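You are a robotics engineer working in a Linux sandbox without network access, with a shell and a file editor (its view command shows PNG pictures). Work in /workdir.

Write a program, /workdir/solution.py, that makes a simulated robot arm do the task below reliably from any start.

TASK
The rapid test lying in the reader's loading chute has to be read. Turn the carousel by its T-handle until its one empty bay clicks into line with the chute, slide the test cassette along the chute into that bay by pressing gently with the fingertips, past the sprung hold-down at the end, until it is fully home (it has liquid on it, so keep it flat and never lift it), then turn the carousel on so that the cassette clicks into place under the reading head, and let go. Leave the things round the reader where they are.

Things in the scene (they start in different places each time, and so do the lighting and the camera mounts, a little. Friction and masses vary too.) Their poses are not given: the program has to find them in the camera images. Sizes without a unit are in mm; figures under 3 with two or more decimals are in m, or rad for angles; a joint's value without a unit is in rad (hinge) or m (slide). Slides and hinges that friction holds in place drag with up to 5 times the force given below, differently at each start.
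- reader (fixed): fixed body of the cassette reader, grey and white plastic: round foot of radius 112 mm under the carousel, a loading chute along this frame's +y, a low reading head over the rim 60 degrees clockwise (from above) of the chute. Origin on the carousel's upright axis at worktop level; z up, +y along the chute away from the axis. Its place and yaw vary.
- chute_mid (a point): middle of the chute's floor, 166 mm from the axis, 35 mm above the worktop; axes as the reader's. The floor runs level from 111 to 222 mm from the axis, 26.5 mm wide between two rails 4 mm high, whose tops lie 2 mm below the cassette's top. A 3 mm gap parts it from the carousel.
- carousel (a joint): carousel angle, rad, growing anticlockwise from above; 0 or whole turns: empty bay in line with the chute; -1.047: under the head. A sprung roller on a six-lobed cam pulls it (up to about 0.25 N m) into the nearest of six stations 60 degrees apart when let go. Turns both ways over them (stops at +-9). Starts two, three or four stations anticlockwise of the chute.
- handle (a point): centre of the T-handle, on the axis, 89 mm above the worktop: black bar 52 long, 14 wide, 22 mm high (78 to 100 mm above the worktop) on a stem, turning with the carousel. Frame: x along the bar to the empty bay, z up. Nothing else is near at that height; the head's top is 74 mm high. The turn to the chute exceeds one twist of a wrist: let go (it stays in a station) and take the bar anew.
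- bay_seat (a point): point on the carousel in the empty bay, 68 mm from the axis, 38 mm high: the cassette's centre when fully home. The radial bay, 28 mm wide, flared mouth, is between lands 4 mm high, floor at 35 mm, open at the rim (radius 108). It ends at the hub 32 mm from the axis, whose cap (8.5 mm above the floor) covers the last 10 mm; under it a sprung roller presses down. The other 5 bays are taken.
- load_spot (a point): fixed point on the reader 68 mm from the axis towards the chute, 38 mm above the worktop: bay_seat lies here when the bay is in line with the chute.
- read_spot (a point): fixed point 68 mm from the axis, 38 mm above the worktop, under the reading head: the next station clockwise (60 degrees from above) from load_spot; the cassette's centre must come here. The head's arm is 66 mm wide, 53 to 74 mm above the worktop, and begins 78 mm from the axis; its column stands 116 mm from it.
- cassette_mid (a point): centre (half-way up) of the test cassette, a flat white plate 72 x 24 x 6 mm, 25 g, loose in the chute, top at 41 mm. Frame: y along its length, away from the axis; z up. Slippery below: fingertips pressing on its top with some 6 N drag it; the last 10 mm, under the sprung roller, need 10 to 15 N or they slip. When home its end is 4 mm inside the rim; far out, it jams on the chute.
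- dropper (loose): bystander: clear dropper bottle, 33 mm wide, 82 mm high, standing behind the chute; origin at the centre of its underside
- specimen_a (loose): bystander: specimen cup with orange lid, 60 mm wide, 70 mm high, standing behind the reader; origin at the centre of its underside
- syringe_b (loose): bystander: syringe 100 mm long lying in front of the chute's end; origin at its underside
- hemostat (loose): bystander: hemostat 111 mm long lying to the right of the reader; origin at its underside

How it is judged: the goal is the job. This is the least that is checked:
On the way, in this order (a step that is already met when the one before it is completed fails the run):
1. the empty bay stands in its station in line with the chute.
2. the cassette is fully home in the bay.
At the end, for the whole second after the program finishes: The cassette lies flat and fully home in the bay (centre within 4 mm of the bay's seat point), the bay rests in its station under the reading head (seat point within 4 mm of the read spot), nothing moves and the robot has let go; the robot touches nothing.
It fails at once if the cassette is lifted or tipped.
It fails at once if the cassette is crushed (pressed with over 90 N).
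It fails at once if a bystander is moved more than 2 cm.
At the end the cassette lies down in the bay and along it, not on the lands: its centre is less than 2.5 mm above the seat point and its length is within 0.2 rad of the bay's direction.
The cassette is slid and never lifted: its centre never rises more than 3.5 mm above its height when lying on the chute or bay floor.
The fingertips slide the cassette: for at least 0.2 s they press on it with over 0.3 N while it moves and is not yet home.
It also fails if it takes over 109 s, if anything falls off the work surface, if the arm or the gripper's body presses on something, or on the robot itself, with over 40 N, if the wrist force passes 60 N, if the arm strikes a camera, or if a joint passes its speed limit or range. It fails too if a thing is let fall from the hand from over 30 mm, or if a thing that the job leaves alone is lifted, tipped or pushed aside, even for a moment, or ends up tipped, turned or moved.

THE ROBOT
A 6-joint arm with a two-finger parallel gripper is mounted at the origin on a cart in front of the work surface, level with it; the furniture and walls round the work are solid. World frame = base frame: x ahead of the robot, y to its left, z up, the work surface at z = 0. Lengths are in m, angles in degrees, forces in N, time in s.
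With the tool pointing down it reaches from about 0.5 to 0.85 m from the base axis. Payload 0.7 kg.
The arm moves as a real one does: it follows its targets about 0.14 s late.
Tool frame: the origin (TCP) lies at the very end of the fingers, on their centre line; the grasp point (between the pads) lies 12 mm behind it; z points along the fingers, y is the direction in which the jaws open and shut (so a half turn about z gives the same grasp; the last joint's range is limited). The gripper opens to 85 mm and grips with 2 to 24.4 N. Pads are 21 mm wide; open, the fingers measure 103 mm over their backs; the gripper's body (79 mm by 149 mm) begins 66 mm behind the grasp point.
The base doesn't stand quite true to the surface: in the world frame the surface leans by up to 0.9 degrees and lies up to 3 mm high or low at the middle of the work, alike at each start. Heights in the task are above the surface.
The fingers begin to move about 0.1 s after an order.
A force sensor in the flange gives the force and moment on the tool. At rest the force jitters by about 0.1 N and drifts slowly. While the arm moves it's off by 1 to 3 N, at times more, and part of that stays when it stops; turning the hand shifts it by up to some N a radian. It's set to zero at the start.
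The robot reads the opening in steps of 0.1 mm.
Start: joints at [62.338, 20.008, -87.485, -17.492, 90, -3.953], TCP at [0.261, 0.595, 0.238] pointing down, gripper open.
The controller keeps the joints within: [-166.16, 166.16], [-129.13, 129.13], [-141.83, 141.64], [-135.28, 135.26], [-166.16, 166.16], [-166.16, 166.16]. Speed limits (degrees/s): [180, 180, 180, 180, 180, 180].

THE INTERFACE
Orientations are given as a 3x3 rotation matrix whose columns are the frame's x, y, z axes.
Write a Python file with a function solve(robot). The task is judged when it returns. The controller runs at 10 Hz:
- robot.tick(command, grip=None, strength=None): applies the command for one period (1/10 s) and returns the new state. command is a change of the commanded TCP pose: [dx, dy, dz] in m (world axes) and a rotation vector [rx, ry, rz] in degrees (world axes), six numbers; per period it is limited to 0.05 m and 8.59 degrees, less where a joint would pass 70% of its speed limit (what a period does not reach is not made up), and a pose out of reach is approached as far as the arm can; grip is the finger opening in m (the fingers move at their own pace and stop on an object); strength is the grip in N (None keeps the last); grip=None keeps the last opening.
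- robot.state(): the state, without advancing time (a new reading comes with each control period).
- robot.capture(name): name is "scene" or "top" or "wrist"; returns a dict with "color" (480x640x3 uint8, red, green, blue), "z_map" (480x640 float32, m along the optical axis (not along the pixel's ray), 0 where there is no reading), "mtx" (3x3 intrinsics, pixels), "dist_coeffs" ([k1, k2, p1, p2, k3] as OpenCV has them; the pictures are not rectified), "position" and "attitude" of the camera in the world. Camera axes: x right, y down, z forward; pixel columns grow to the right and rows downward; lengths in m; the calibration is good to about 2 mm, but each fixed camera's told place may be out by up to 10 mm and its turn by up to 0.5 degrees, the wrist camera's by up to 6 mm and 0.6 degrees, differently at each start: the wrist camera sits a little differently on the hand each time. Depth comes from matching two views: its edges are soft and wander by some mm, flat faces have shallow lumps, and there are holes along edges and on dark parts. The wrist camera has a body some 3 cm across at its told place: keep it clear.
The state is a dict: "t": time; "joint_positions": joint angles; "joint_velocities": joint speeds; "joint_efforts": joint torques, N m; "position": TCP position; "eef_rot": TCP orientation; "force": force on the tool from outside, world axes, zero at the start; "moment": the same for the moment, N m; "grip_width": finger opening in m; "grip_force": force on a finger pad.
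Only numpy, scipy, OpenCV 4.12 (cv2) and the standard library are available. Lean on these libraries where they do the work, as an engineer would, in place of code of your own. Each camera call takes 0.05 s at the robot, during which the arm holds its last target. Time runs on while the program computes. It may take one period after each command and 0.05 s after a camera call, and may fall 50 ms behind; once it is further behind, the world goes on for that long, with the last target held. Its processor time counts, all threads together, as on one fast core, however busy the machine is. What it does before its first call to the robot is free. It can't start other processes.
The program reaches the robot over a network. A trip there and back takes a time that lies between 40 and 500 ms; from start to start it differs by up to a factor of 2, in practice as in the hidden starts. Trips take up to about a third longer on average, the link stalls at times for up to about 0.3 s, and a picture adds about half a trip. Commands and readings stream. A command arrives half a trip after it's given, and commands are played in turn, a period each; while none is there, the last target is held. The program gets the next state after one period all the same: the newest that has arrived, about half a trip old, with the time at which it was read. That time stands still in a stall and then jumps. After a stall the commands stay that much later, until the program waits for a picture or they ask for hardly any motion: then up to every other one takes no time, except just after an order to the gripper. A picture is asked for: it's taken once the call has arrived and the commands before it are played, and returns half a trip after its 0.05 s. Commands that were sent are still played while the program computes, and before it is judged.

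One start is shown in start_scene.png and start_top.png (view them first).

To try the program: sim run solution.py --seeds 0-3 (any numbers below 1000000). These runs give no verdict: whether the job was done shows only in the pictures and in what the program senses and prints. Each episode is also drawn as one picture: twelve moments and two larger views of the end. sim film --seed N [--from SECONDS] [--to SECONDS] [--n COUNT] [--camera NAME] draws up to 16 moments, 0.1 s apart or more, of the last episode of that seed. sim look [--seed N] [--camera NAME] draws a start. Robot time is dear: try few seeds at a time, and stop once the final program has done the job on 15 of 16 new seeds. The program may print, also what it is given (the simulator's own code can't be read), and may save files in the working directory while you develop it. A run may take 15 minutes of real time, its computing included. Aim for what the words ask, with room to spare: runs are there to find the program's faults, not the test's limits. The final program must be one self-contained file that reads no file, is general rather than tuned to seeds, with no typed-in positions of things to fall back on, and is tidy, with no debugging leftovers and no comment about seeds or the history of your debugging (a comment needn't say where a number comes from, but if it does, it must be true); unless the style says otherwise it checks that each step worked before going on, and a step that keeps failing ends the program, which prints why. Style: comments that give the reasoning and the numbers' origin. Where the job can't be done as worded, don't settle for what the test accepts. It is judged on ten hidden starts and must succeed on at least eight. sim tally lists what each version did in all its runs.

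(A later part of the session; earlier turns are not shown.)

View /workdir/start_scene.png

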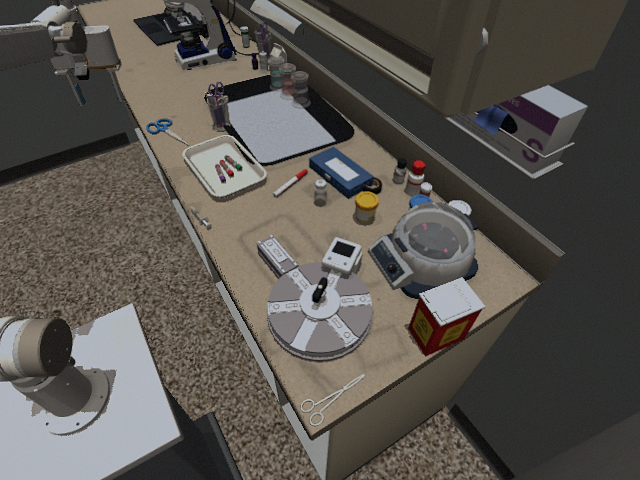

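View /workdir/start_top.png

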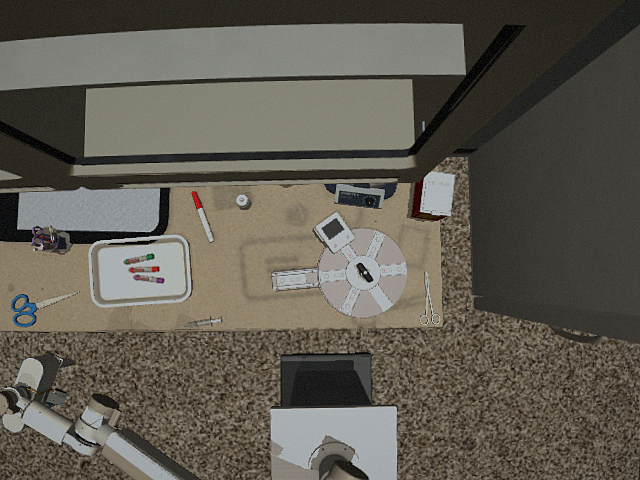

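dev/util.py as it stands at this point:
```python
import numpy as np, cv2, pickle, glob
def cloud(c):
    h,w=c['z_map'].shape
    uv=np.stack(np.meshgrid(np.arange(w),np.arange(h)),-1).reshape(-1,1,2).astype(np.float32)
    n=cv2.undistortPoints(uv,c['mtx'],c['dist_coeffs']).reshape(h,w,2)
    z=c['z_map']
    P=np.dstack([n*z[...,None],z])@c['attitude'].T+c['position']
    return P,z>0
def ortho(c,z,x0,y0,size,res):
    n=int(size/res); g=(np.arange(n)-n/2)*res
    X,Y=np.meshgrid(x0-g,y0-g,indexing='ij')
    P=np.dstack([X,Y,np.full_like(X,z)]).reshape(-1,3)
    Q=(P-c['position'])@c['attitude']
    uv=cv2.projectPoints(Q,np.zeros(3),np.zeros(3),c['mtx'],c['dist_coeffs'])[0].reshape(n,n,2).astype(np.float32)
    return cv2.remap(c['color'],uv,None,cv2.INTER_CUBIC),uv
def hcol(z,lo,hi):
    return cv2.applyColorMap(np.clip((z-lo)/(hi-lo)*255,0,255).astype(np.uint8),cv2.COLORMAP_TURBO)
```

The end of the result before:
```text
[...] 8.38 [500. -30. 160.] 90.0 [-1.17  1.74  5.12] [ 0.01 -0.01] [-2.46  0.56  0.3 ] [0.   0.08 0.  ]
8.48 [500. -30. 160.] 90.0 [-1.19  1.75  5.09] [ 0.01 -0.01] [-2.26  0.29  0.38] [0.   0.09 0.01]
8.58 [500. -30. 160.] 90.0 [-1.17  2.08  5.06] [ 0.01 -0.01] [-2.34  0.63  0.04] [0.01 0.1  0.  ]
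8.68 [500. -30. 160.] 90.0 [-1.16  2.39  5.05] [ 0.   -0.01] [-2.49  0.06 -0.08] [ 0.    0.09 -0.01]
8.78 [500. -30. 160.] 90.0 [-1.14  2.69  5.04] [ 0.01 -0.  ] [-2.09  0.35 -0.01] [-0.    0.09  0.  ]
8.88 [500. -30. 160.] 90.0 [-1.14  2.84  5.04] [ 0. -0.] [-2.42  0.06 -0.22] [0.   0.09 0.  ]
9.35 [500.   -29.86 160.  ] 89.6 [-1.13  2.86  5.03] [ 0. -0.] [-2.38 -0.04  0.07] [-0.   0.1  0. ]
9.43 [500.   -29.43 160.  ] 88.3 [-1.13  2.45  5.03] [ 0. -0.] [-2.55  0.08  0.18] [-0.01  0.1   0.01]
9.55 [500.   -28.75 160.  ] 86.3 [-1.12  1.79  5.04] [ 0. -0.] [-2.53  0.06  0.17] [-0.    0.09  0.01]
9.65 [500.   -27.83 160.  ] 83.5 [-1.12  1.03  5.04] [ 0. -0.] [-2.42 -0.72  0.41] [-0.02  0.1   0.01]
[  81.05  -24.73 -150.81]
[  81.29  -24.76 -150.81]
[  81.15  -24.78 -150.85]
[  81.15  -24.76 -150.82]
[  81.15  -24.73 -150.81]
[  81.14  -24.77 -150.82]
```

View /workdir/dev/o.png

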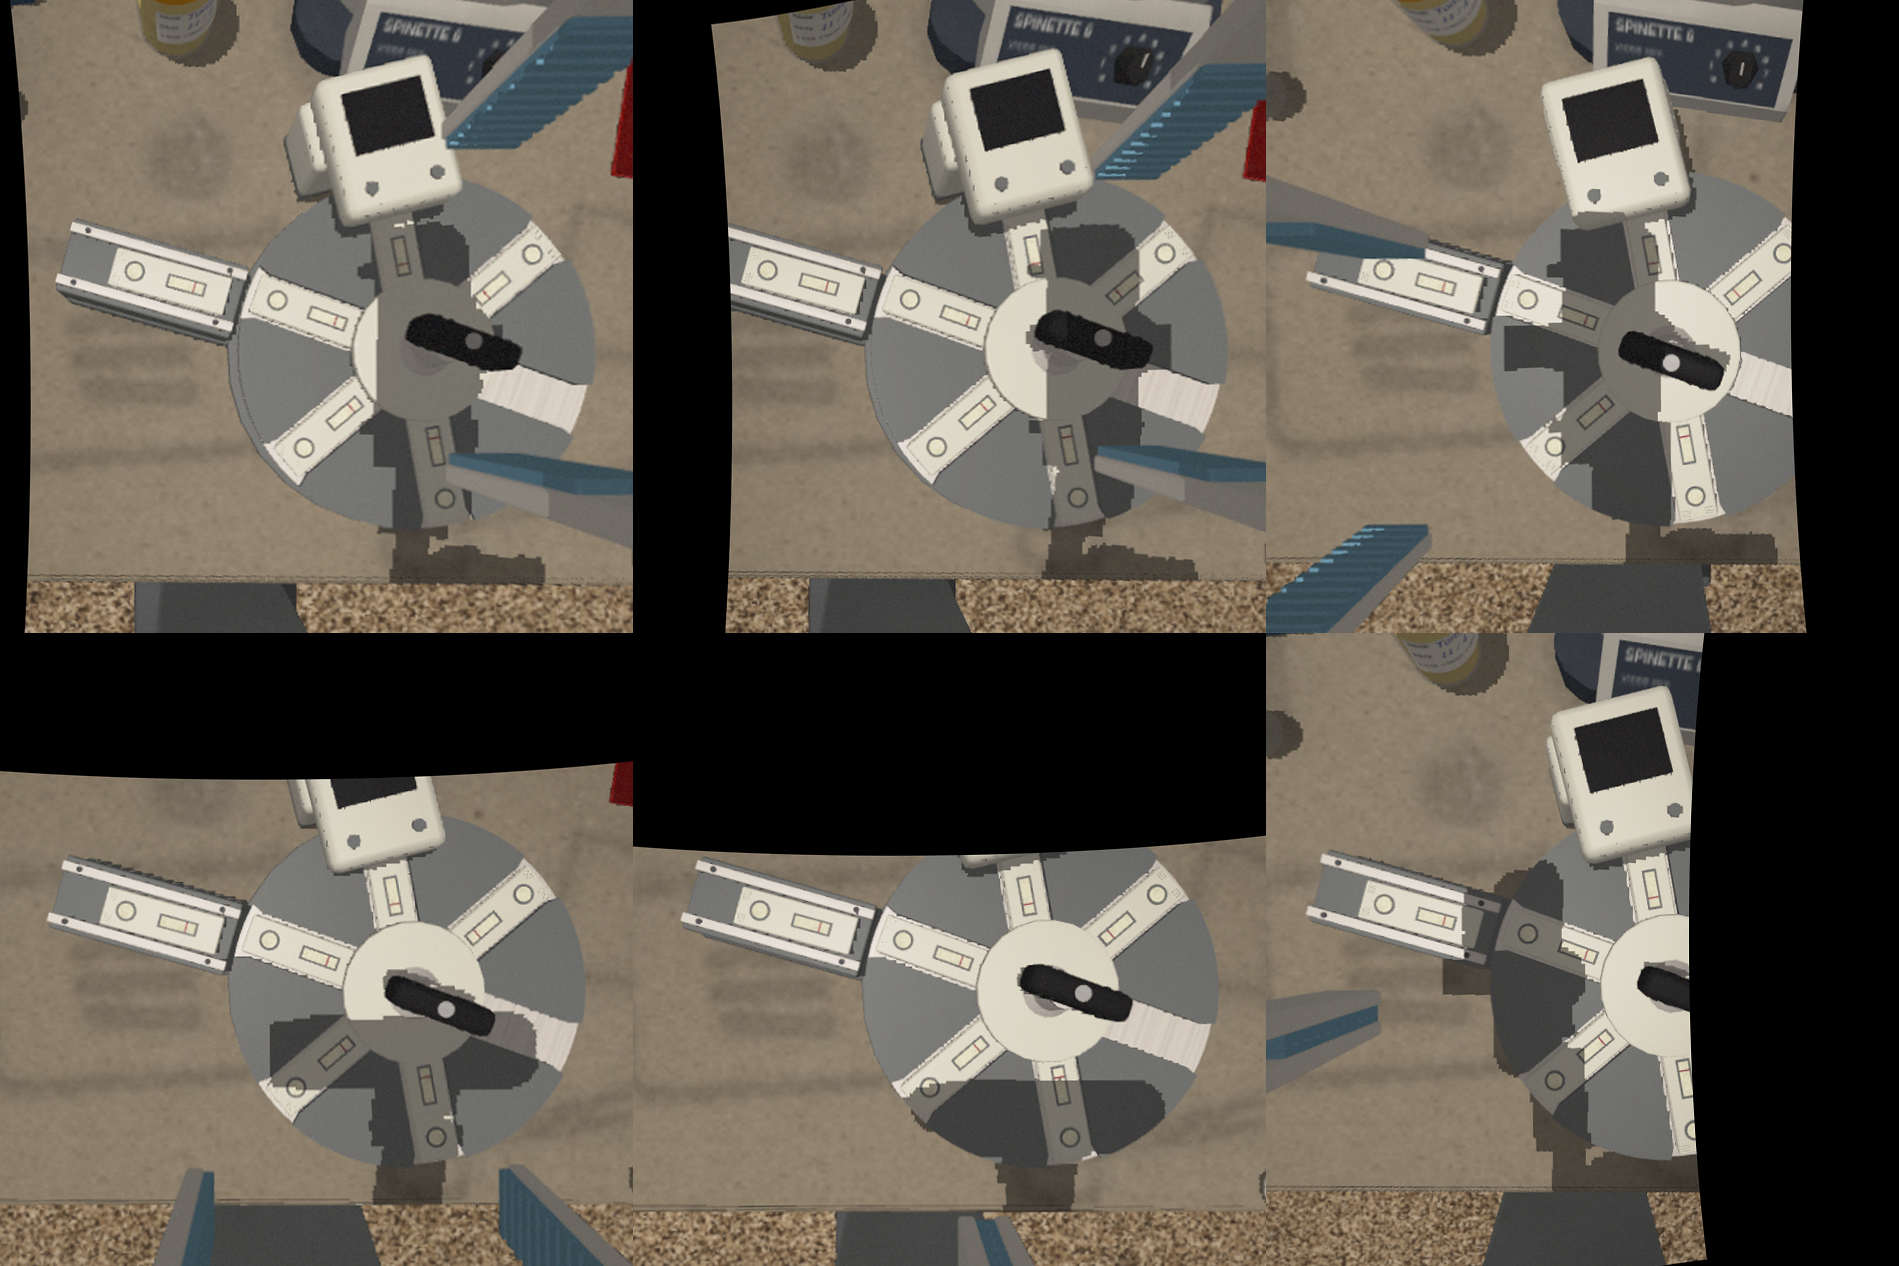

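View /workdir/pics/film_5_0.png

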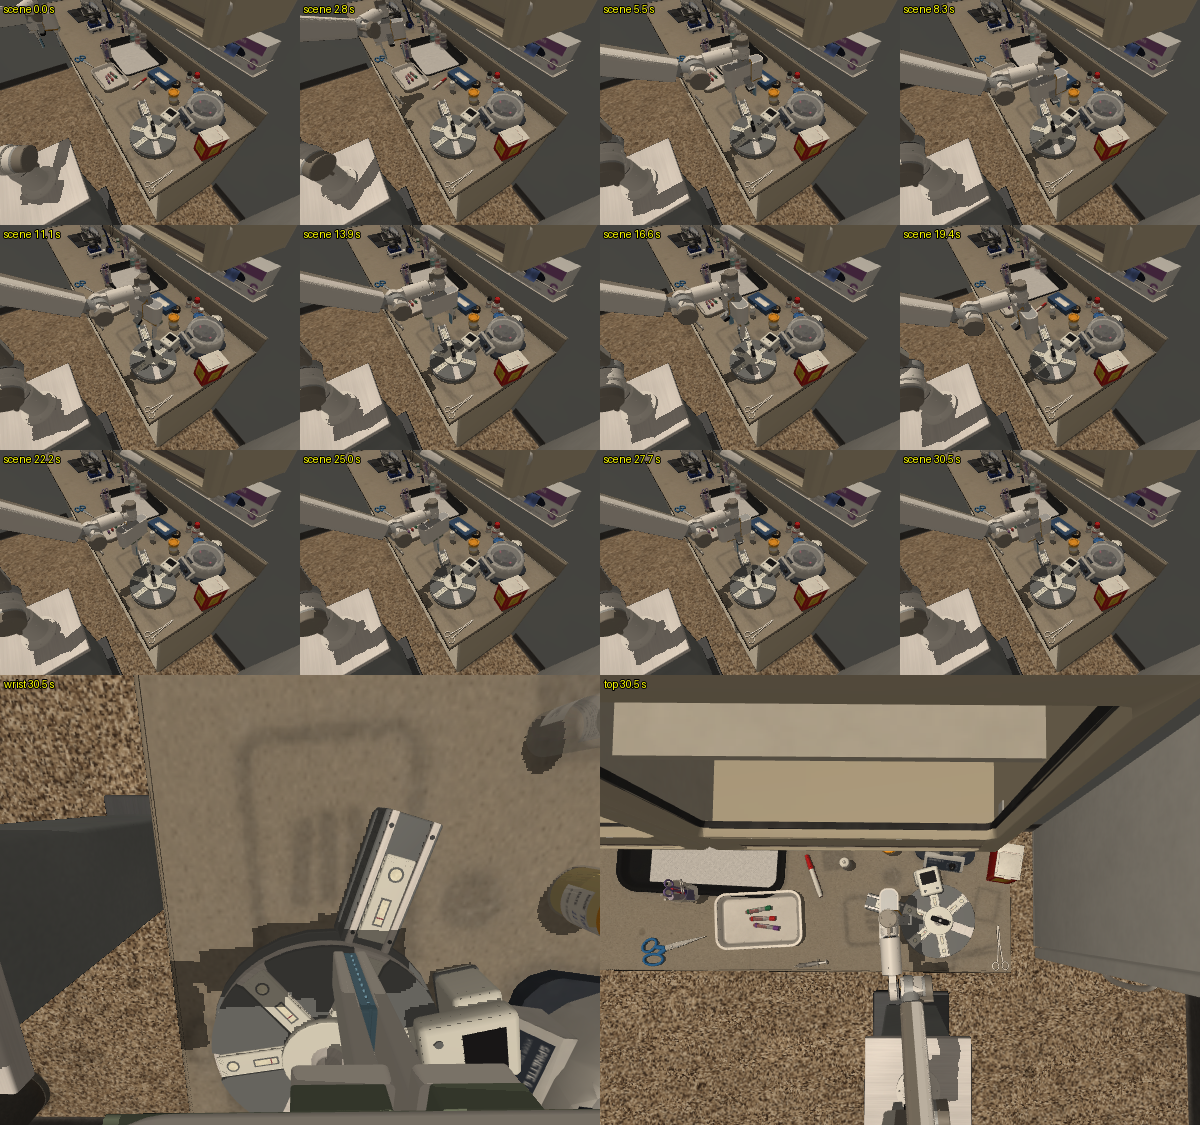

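```bash
cd /workdir/dev; cat > v4.py <<'E'
from util import *
np.set_printoptions(suppress=True,linewidth=200,precision=2)
log,caps=pickle.load(open('p1.pkl','rb'))
for i in (3,4):
    c,s=caps[i]; P,ok=cloud(c); T=(P[ok]-s['position'])@s['eef_rot']*1e3
    T=T[(T[:,2]<10)]
    print('grip',s['grip_width'])
    for z in range(5,-90,-5):
        k=(T[:,2]<z)&(T[:,2]>=z-5)
        if k.sum()>5: print(z,k.sum(),np.percentile(T[k,0],[2,50,98]),np.percentile(T[k,1],[2,50,98]))
c,s=caps[4]
im,uv=ortho(c,.0405,.52,.04,.3,.0003)
P,ok=cloud(c);z=P[...,2].copy();z[~ok]=-1
h=hcol(cv2.remap(z.astype(np.float32),uv,None,cv2.INTER_NEAREST),.028,.05)
f=cv2.resize(c['color'][280:480,300:460,::-1],None,fx=3,fy=3,interpolation=cv2.INTER_CUBIC)
o=np.hstack([im[...,::-1],h]); o[-300:,:480]=f[:300]
cv2.imwrite('o.png',o)
E
python3 v4.py
```

View /workdir/dev/o.png

```text
grip 0.08552599999999999
5 69 [-59.82  -4.54   2.98] [-51.84  47.36 110.61]
0 132 [-48.24  -0.47   5.01] [-55.21  44.52  73.11]
-5 370 [-36.19   2.56   6.24] [-51.36  44.    60.84]
-10 475 [-37.19   3.33   6.4 ] [-50.24  43.78  62.83]
-15 555 [-29.73   1.75   6.47] [-49.35  43.86  55.6 ]
-20 636 [-28.88   3.35   6.79] [-49.44  43.83  67.26]
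-25 661 [-31.76   3.43   6.78] [-48.86  43.89  63.97]
-30 691 [-27.74   3.21   6.63] [-50.06  44.05  59.36]
-35 807 [-25.75   3.87   6.72] [-49.56  43.82  57.45]
-40 924 [-20.92   3.28   6.93] [-49.8   43.91  56.68]
-45 1199 [-20.81   2.05   7.  ] [-50.39  44.01  57.27]
-50 1623 [-17.53  -0.39   6.98] [-49.55  44.66  53.93]
-55 1175 [-17.14   2.45   7.17] [-52.78  46.53  57.51]
-60 1269 [-16.07   2.     7.09] [-49.94  46.84  54.47]
-65 1486 [-15.19   2.21   7.18] [-51.5   46.77  54.14]
-70 1553 [-12.04   3.33   7.14] [-50.29  47.    53.9 ]
-75 1463 [-9.24  3.63  7.75] [-66.15  47.03  52.58]
-80 1141 [-4.67  4.99 12.97] [-69.85  47.    50.89]
-85 2523 [ 2.27 13.97 15.46] [-68.07 -47.12  48.68]
grip 0.00044699999999999997
5 26 [-23.5   -6.1    2.71] [-5.76  1.53 21.34]
0 57 [-19.59   3.13   5.07] [-6.24  0.45 16.42]
-5 159 [-15.92   5.38   6.56] [-6.66  1.03 11.71]
-10 264 [-33.06   5.76   6.97] [-7.02 -0.15 14.63]
-15 325 [-16.53   5.75   6.95] [-7.26 -0.97 10.74]
-20 342 [-28.06   5.84   6.8 ] [-7.94 -0.91 12.2 ]
-25 399 [-14.56   5.81   6.85] [-8.14 -0.15 11.53]
-30 435 [-15.26   5.63   6.68] [-8.36 -0.53 13.86]
-35 460 [-18.67   5.86   6.94] [-8.57 -0.96 12.01]
-40 598 [-13.03   5.91   6.94] [-8.69 -0.14 13.77]
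-45 675 [-12.93   5.64   6.86] [-8.63 -0.23 13.49]
-50 1117 [-12.2    3.77   6.94] [-8.48  2.86 11.69]
-55 902 [-14.33   5.1    7.11] [-8.6   4.12 15.15]
-60 895 [-8.83  5.73  7.29] [-8.63  4.32 17.36]
-65 860 [-4.25  6.05  7.31] [-8.84  4.08 31.8 ]
-70 993 [-0.98  6.12  7.46] [-8.85  4.38 20.94]
-75 814 [-4.14  6.11  9.  ] [-23.57   4.63  32.66]
-80 813 [-2.41  8.01 13.76] [-26.89   4.96  38.8 ]
-85 3545 [ 6.28 14.61 15.78] [-26.11   4.78  28.51]
```

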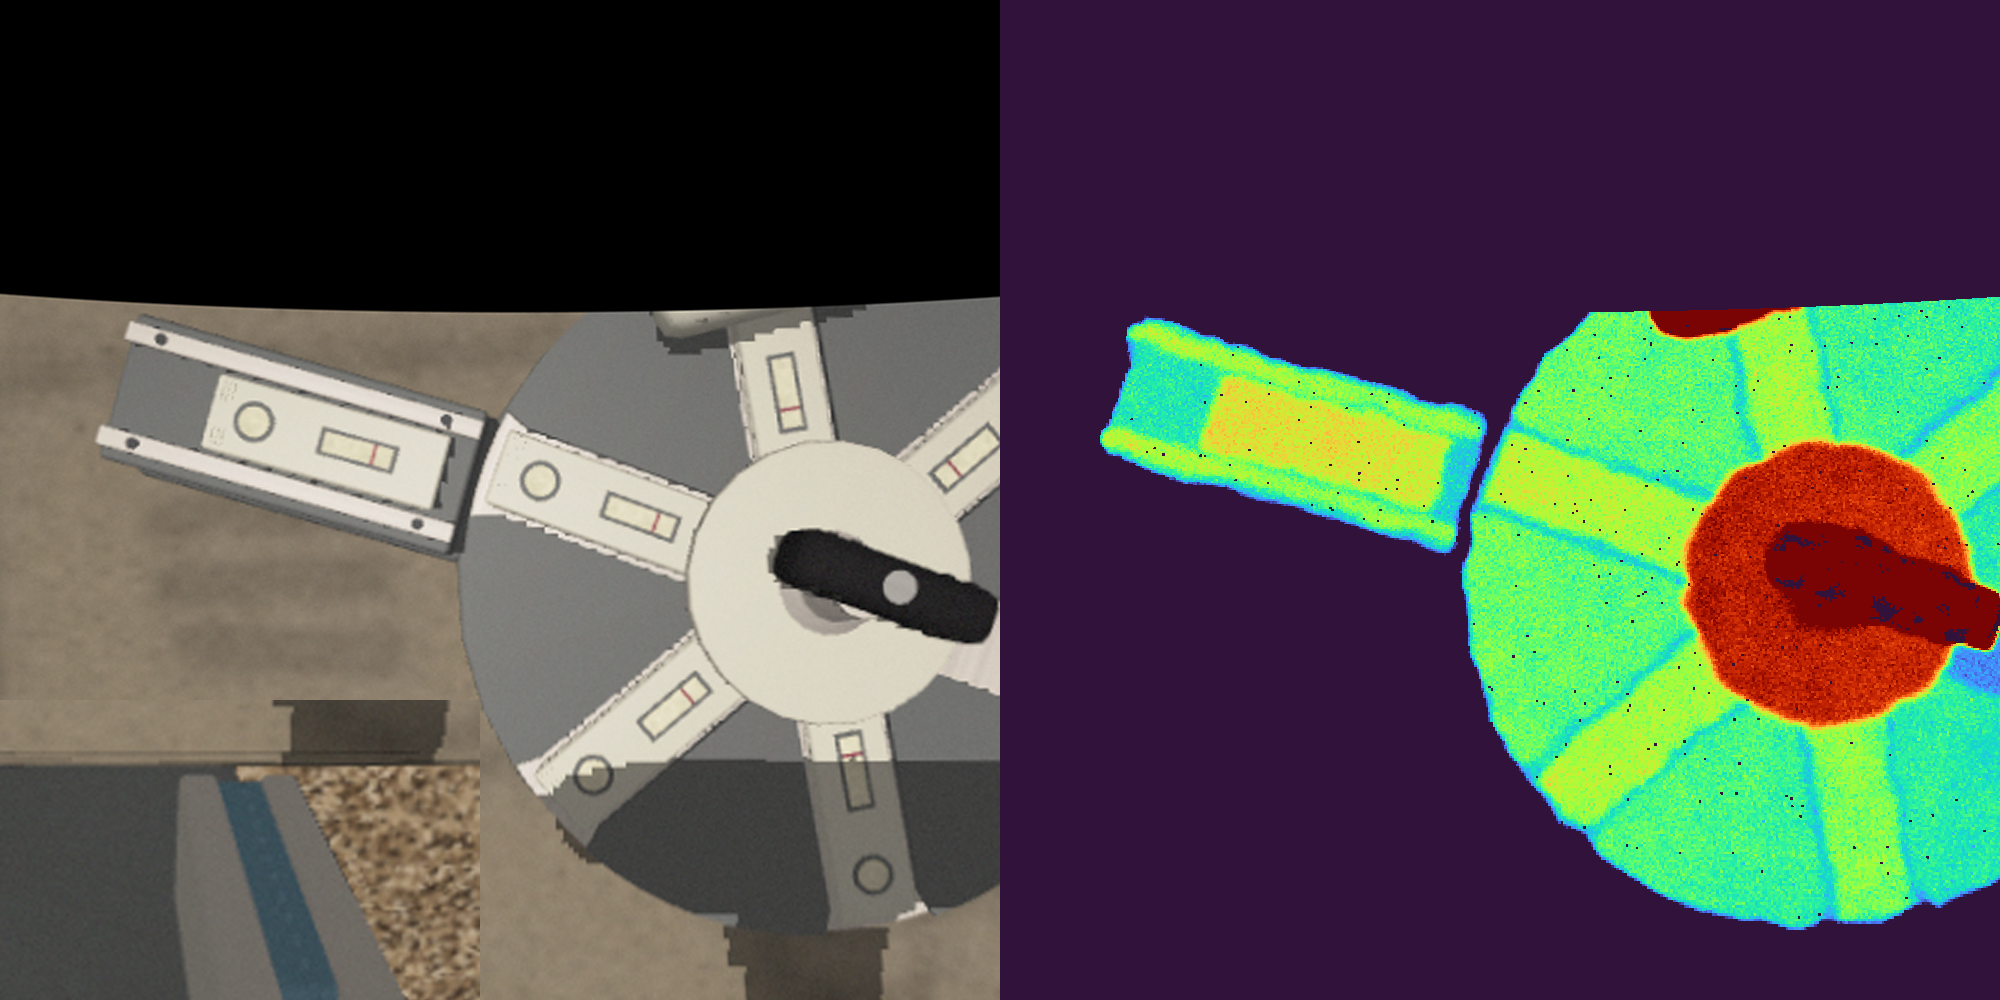

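```bash
cd /workdir/dev; cat > head.py <<'E'
"""Load the rapid test into the carousel reader and turn it under the reading head.

The top camera finds the reader roughly. The wrist camera then measures it from three sides, which
also cancels the error of the camera's mount. The carousel is turned by its handle and the cassette
is dragged by the closed fingertips under force control; every step is checked in a new picture.

Lengths are in m, forces in N, angles in degrees. Points in a horizontal plane are complex numbers.
"""
from dataclasses import dataclass

import cv2
import numpy as np
from scipy.spatial.transform import Rotation

# The reader, from the task's description (heights above the worktop, radii from the axis).
FLOOR_Z, LAND_Z, TOP_Z = 0.035, 0.039, 0.041  # bay floor, lands, top of a cassette
BAR_BOTTOM_Z = 0.078
SEAT_R = 0.068
STATION = 60.0
# Measured in wrist pictures: the dark ring round a cassette's sample well and its distance from
# the cassette's centre. The rings are the sharpest marks on the carousel and show in shadow too.
RING_RADIUS = 0.0055
WELL_OFFSET = 0.022
WELL_R = SEAT_R + WELL_OFFSET

#PARAMS

class Failure(Exception):
    """A step did not work and cannot be repaired."""


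def unit(angle):
    return np.exp(1j * np.radians(angle))


def bearing(point):
    return np.degrees(np.angle(point))


def wrap(angle, period=360.0):
    return (angle + period / 2) % period - period / 2


def flat(points):
    return points[..., 0] + 1j * points[..., 1]


# ---------------------------------------------------------------------------------- perception

def point_cloud(shot):
    """World points of every other pixel that has a depth reading."""
    depth = shot["z_map"][::2, ::2]
    rows, cols = np.nonzero(depth > 0)
    pixels = 2 * np.stack([cols, rows], axis=1).astype(np.float32)
    rays = cv2.undistortPoints(pixels[:, None], shot["mtx"], shot["dist_coeffs"])[:, 0]
    points = np.column_stack([rays, np.ones(len(rays))]) * depth[rows, cols, None]
    return points @ shot["attitude"].T + shot["position"]


def find_reader(points):
    """Axis and chute direction to a few mm and degrees, from the reader's outline in depth.

    The carousel is the only disc at its height with a drop all round it, and the chute is the only
    narrow strip at that height that leaves the disc.
    """
    cell, size, corner = 0.006, 200, 0.1 - 0.6j  # a grid over all that the arm can reach ahead
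    near_worktop = np.abs(points[:, 2]) < 0.025  # a fixed camera's error in height is below this
    if near_worktop.sum() < 500:
        raise Failure("the worktop is not in the picture")
    height = points[:, 2] - np.median(points[near_worktop, 2])
    place = flat(points)
    vote = np.where(np.abs(height - LAND_Z) < 0.014, 1.0, np.where(height < 0.018, -1.0, 0.0))

    index = (place - corner) / cell
    bins = dict(bins=size, range=[(0, size), (0, size)])
    grid = (np.histogram2d(index.real, index.imag, weights=vote, **bins)[0]
            / np.maximum(np.histogram2d(index.real, index.imag, **bins)[0], 1))
    radius = cell * np.hypot(*np.mgrid[-23:24, -23:24])
    inside, outside = (radius > 0.05) & (radius < 0.108), (radius > 0.108) & (radius < 0.135)
    score = cv2.filter2D(grid, -1, inside / inside.sum() - outside / outside.sum())
    i, j = np.unravel_index(np.argmax(score), score.shape)
    if score[i, j] < 0.7:  # of 2 for a free-standing disc in full view
        raise Failure("no carousel found in the picture")
    axis = corner + cell * complex(i + 0.5, j + 0.5)

    around = (np.abs(place - axis) > 0.125) & (np.abs(place - axis) < 0.215)
    offsets, vote = place[around] - axis, vote[around]

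    def strip_score(angle):
        local = offsets / unit(angle)
        side = np.where(local.real > 0, np.abs(local.imag), 1.0)
        return vote[side < 0.02].sum() - 0.5 * vote[(side > 0.024) & (side < 0.044)].sum()

    return axis, float(max(np.arange(-180, 180, 2), key=strip_score))


def fit_plane(offsets, heights):
    """Height at offset 0 and slope (complex) of the plane through most of the points."""
    design = np.column_stack([np.ones(len(heights)), offsets.real, offsets.imag])
    plane = np.array([np.median(heights), 0.0, 0.0])
    for band in (0.008, 0.004, 0.002):
        keep = np.abs(heights - design @ plane) < band
        if keep.sum() < 200:
            raise Failure("too little of the carousel's top is in the picture")
        plane = np.linalg.lstsq(design[keep], heights[keep], rcond=None)[0]
    return plane[0], complex(plane[1], plane[2])


def find_wells(shot, axis, level, slope):
    """Centres of the sample wells within 0.23 m of the axis, on the plane of the cassettes' tops."""
    step, half = 0.0006, 384
    # The picture is resampled as if seen from straight above, so all rings look alike.
    along = np.arange(-half, half + 1, dtype=np.float32) * step
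    to_world = np.array([[1, 0, axis.real], [0, 1, axis.imag], [slope.real, slope.imag, level]])
    to_world[:, 2] -= shot["position"]
    to_grid = np.array([[step, 0, along[0]], [0, step, along[0]], [0, 0, 1]])
    to_camera = shot["attitude"].T @ to_world @ to_grid
    maps = cv2.initUndistortRectifyMap(shot["mtx"], shot["dist_coeffs"], np.linalg.inv(to_camera),
                                       np.eye(3), (len(along), len(along)), cv2.CV_32FC1)
    grey = cv2.cvtColor(shot["color"], cv2.COLOR_RGB2GRAY).astype(np.float32)
    view = np.log(cv2.remap(grey, *maps, cv2.INTER_LINEAR) + 5)
    # A black-hat of the log brightness keeps thin dark lines and drops shadows and their edges.
    lines = cv2.morphologyEx(view, cv2.MORPH_BLACKHAT, np.ones((7, 7), np.uint8))
    radius = step * np.hypot(*np.mgrid[-14:15, -14:15])
    ring = np.exp(-0.5 * ((radius - RING_RADIUS) / 0.0007) ** 2).astype(np.float32)
    match = cv2.matchTemplate(np.minimum(lines, 0.5) + 1e-3 * view, ring, cv2.TM_CCOEFF_NORMED)
    peaks = (match > 0.55) & (match == cv2.dilate(match, np.ones((15, 15), np.uint8)))
    wells = []
    for row, col in np.argwhere(peaks[1:-1, 1:-1]) + 1:
        weights = match[row - 1:row + 2, col - 1:col + 2]
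        weights = weights - weights.min()
        shift = (weights * (np.arange(-1, 2) + 1j * np.arange(-1, 2)[:, None])).sum() / weights.sum()
        wells.append(axis + complex(along[col + 14], along[row + 14]) + step * shift)
    return np.array(wells, dtype=complex)


def fit_carousel(wells, axis):
    """Axis, direction of one bay, and scale, from the wells of the cassettes in the bays."""
    wells = wells[np.abs(np.abs(wells - axis) - WELL_R) < 0.012]
    while len(wells) >= 3:
        angles = bearing(wells - axis)
        phase = bearing(unit(6 * angles).sum()) / 6
        model = WELL_R * unit(STATION * np.round((angles - phase) / STATION))
        design = np.column_stack([np.ones(len(wells)), model])
        fit = np.linalg.lstsq(design, wells, rcond=None)[0]
        misfit = np.abs(design @ fit - wells)
        if misfit.max() < 0.001:
            return fit[0], bearing(fit[1]), abs(fit[1])
        wells = np.delete(wells, np.argmax(misfit))
    raise Failure("fewer than three cassettes recognised on the carousel")


@dataclass
class Survey:
    """One wrist picture, evaluated. Offsets are from the axis, so the mount's error drops out."""
    axis: complex
    level: float  # world height of the lands at the axis
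    slope: complex
    phase: float  # direction of one of the bays
    wells: np.ndarray  # offsets of the sample wells
    offsets: np.ndarray  # offsets of the depth points
    heights: np.ndarray  # their heights above the worktop

    def bay_near(self, direction):
        return direction + wrap(self.phase - direction, STATION)

    def bay_height(self, direction):
        """Height of the open stretch of a bay between the hub's cap and the reading head."""
        local = self.offsets / unit(direction)
        patch = (np.abs(local.real - 0.066) < 0.018) & (np.abs(local.imag) < 0.007)
        patch &= np.abs(self.heights - LAND_Z) < 0.012  # not the head, the handle or a finger
        return np.median(self.heights[patch]) if patch.sum() >= 10 else np.nan

    def empty_bays(self):
        bays = self.phase + STATION * np.arange(6)
        return [bay for bay in bays if self.bay_height(bay) < (FLOOR_Z + TOP_Z) / 2]

    def chute_direction(self, rough):
        """The chute's centre line: half-way between the outer edges of its rails."""
        local = self.offsets / unit(rough)
        top = (np.abs(self.heights - LAND_Z) < 0.004) & (np.abs(local.imag) < 0.045)
        middles = []
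        for start in np.arange(0.12, 0.21, 0.01):
            side = local.imag[top & (np.abs(local.real - start - 0.005) < 0.005)]
            if len(side) >= 20:
                middles.append(complex(start + 0.005, np.percentile(side, [5, 95]).mean()))
        if len(middles) < 5:
            raise Failure("the chute is not in the picture")
        return rough + np.median(bearing(np.array(middles)))

    def cassette_on(self, direction):
        """Centre of the outermost cassette on this line: x out from the axis, y to the side."""
        local = self.wells / unit(direction)
        local = local[(np.abs(local.imag) < 0.006) & (local.real > WELL_R - 0.006)]
        if not len(local):
            raise Failure("the cassette is not to be seen in the chute or the bay")
        return local[np.argmax(local.real)] - WELL_OFFSET


def survey(shot, axis=None):
    """Evaluate a wrist picture; the axis, if given, may be out by the mount's error."""
    points = point_cloud(shot)
    if axis is None:
        axis = find_reader(points)[0]
    place, z = flat(points), points[:, 2]
    deck = (np.abs(np.abs(place - axis) - 0.075) < 0.025) & (np.abs(z - LAND_Z) < 0.02)
    level, slope = fit_plane(place[deck] - axis, z[deck])
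    wells = find_wells(shot, axis, level + TOP_Z - LAND_Z, slope)
    axis, phase, scale = fit_carousel(wells, axis)
    # Now that the bays are known, fit the plane again to the lands alone.
    offsets = place - axis
    lands = deck & (np.abs(wrap(bearing(offsets) - phase, STATION)) > 19)
    level, slope = fit_plane(offsets[lands], z[lands])
    heights = z - level - (offsets * slope.conjugate()).real + LAND_Z
    return Survey(axis, level, slope, phase, (wells - axis) / scale, offsets, heights)
E
cat > t1.py <<'E'
from head import *
import pickle,glob,time
np.set_printoptions(suppress=True,linewidth=200,precision=2)
for f in sorted(glob.glob('cap_*.pkl')):
    d=pickle.load(open(f,'rb'))
    for n in('top','scene'):
        t=time.time();print(n,find_reader(point_cloud(d[n])),time.time()-t)
log,caps=pickle.load(open('p1.pkl','rb'))
for c,s in caps:
    try:
        t=time.time()
        a,ch=find_reader(point_cloud(c))
        v=survey(c); print('t',time.time()-t,np.round(a*1e3,1),ch,np.round(v.axis*1e3,2),round(v.level*1e3,2),np.round(v.slope*57.3,2),round(v.phase,2),abs(v.wells)*1e3,bearing(v.wells))
        print('   ',np.array([v.bay_height(v.phase+60*i) for i in range(6)])*1e3,v.empty_bays(),fit_carousel(find_wells(c,v.axis,v.level+.002,v.slope),v.axis)[2])
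        ch=v.chute_direction(74);print('   ',ch,v.cassette_on(ch))
    except Failure as e: print(e)
E
python3 t1.py
```

```text
top ((0.493-0.06299999999999994j), 90.0) 0.0964810848236084
scene ((0.499-0.050999999999999934j), 92.0) 0.06379318237304688
top ((0.481-0.06299999999999994j), 98.0) 0.05863547325134277
scene ((0.487-0.07499999999999996j), 96.0) 0.06538844108581543
top ((0.505-0.05699999999999994j), 74.0) 0.062410593032836914
scene ((0.499-0.05699999999999994j), 74.0) 0.05757498741149902
top ((0.511-0.02100000000000002j), 88.0) 0.057143449783325195
scene ((0.505-0.009000000000000008j), 90.0) 0.0554957389831543
t 0.5778498649597168 (493-69j) 74.0 (499.55-60.98j) 37.51 (-0.14-0.07j) 10.24 [ 89.97  90.04  89.91  90.09 176.77] [ -49.77 -169.77  130.27   70.22   74.29]
    [40.95 41.29 41.04 40.93 35.21 40.86] [np.float64(250.23726129050021)] 1.0002870109156456
    74.52237033862261 (0.15477135269679476-0.0007140147275140351j)
t 0.1771852970123291 (493-69j) 72.0 (500.09-60.83j) 37.44 (-0.19-0j) 10.26 [ 90.04  89.98  89.98  90.   176.73] [ -49.77 -169.74  130.21   70.32   74.26]
    [41.04 41.12 40.82 40.9  35.02 40.88] [np.float64(250.25673572992787)] 1.0008423812919092
    74.4581754696683 (0.1547275838449431-0.0006034367424467968j)
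t 0.15562891960144043 (493-45j) 72.0 (500.04-51.72j) 37.13 (0.93+0.38j) 10.23 [ 90.05  90.03  89.96  89.97 176.98] [ -49.75 -169.81  130.23   70.26   74.26]
    [40.83 41.1  41.15 40.88 35.08 41.06] [np.float64(250.23147013443798)] 1.0004159626668072
the cassette is not to be seen in the chute or the bay
t 0.16181015968322754 (487-63j) 72.0 (495.4-56.25j) 36.6 (0.23+0.78j) 10.2 [ 89.99  90.09  89.97  89.95 176.82] [ -49.75 -169.81  130.19   70.18   74.28]
    [41.16 41.09 41.13 40.98 35.02 41.1 ] [np.float64(250.20086498766722)] 1.0010586644827861
    74.0177290727737 (0.1548174049087982+0.0008184401110194314j)
t 0.15235686302185059 (487-63j) 72.0 (495.45-56.69j) 36.52 (0.22+0.73j) 10.23 [ 89.99  90.06  89.96  89.98 176.75] [ -49.75 -169.76  130.2    70.24   74.28]
    [40.94 40.99 41.07 41.1  35.1  41.  ] [np.float64(250.23297093578444)] 1.001097515950632
    74.26842645894958 (0.15474816050579715+2.1283862038189945e-05j)
fewer than three cassettes recognised on the carousel
fewer than three cassettes recognised on the carousel
```

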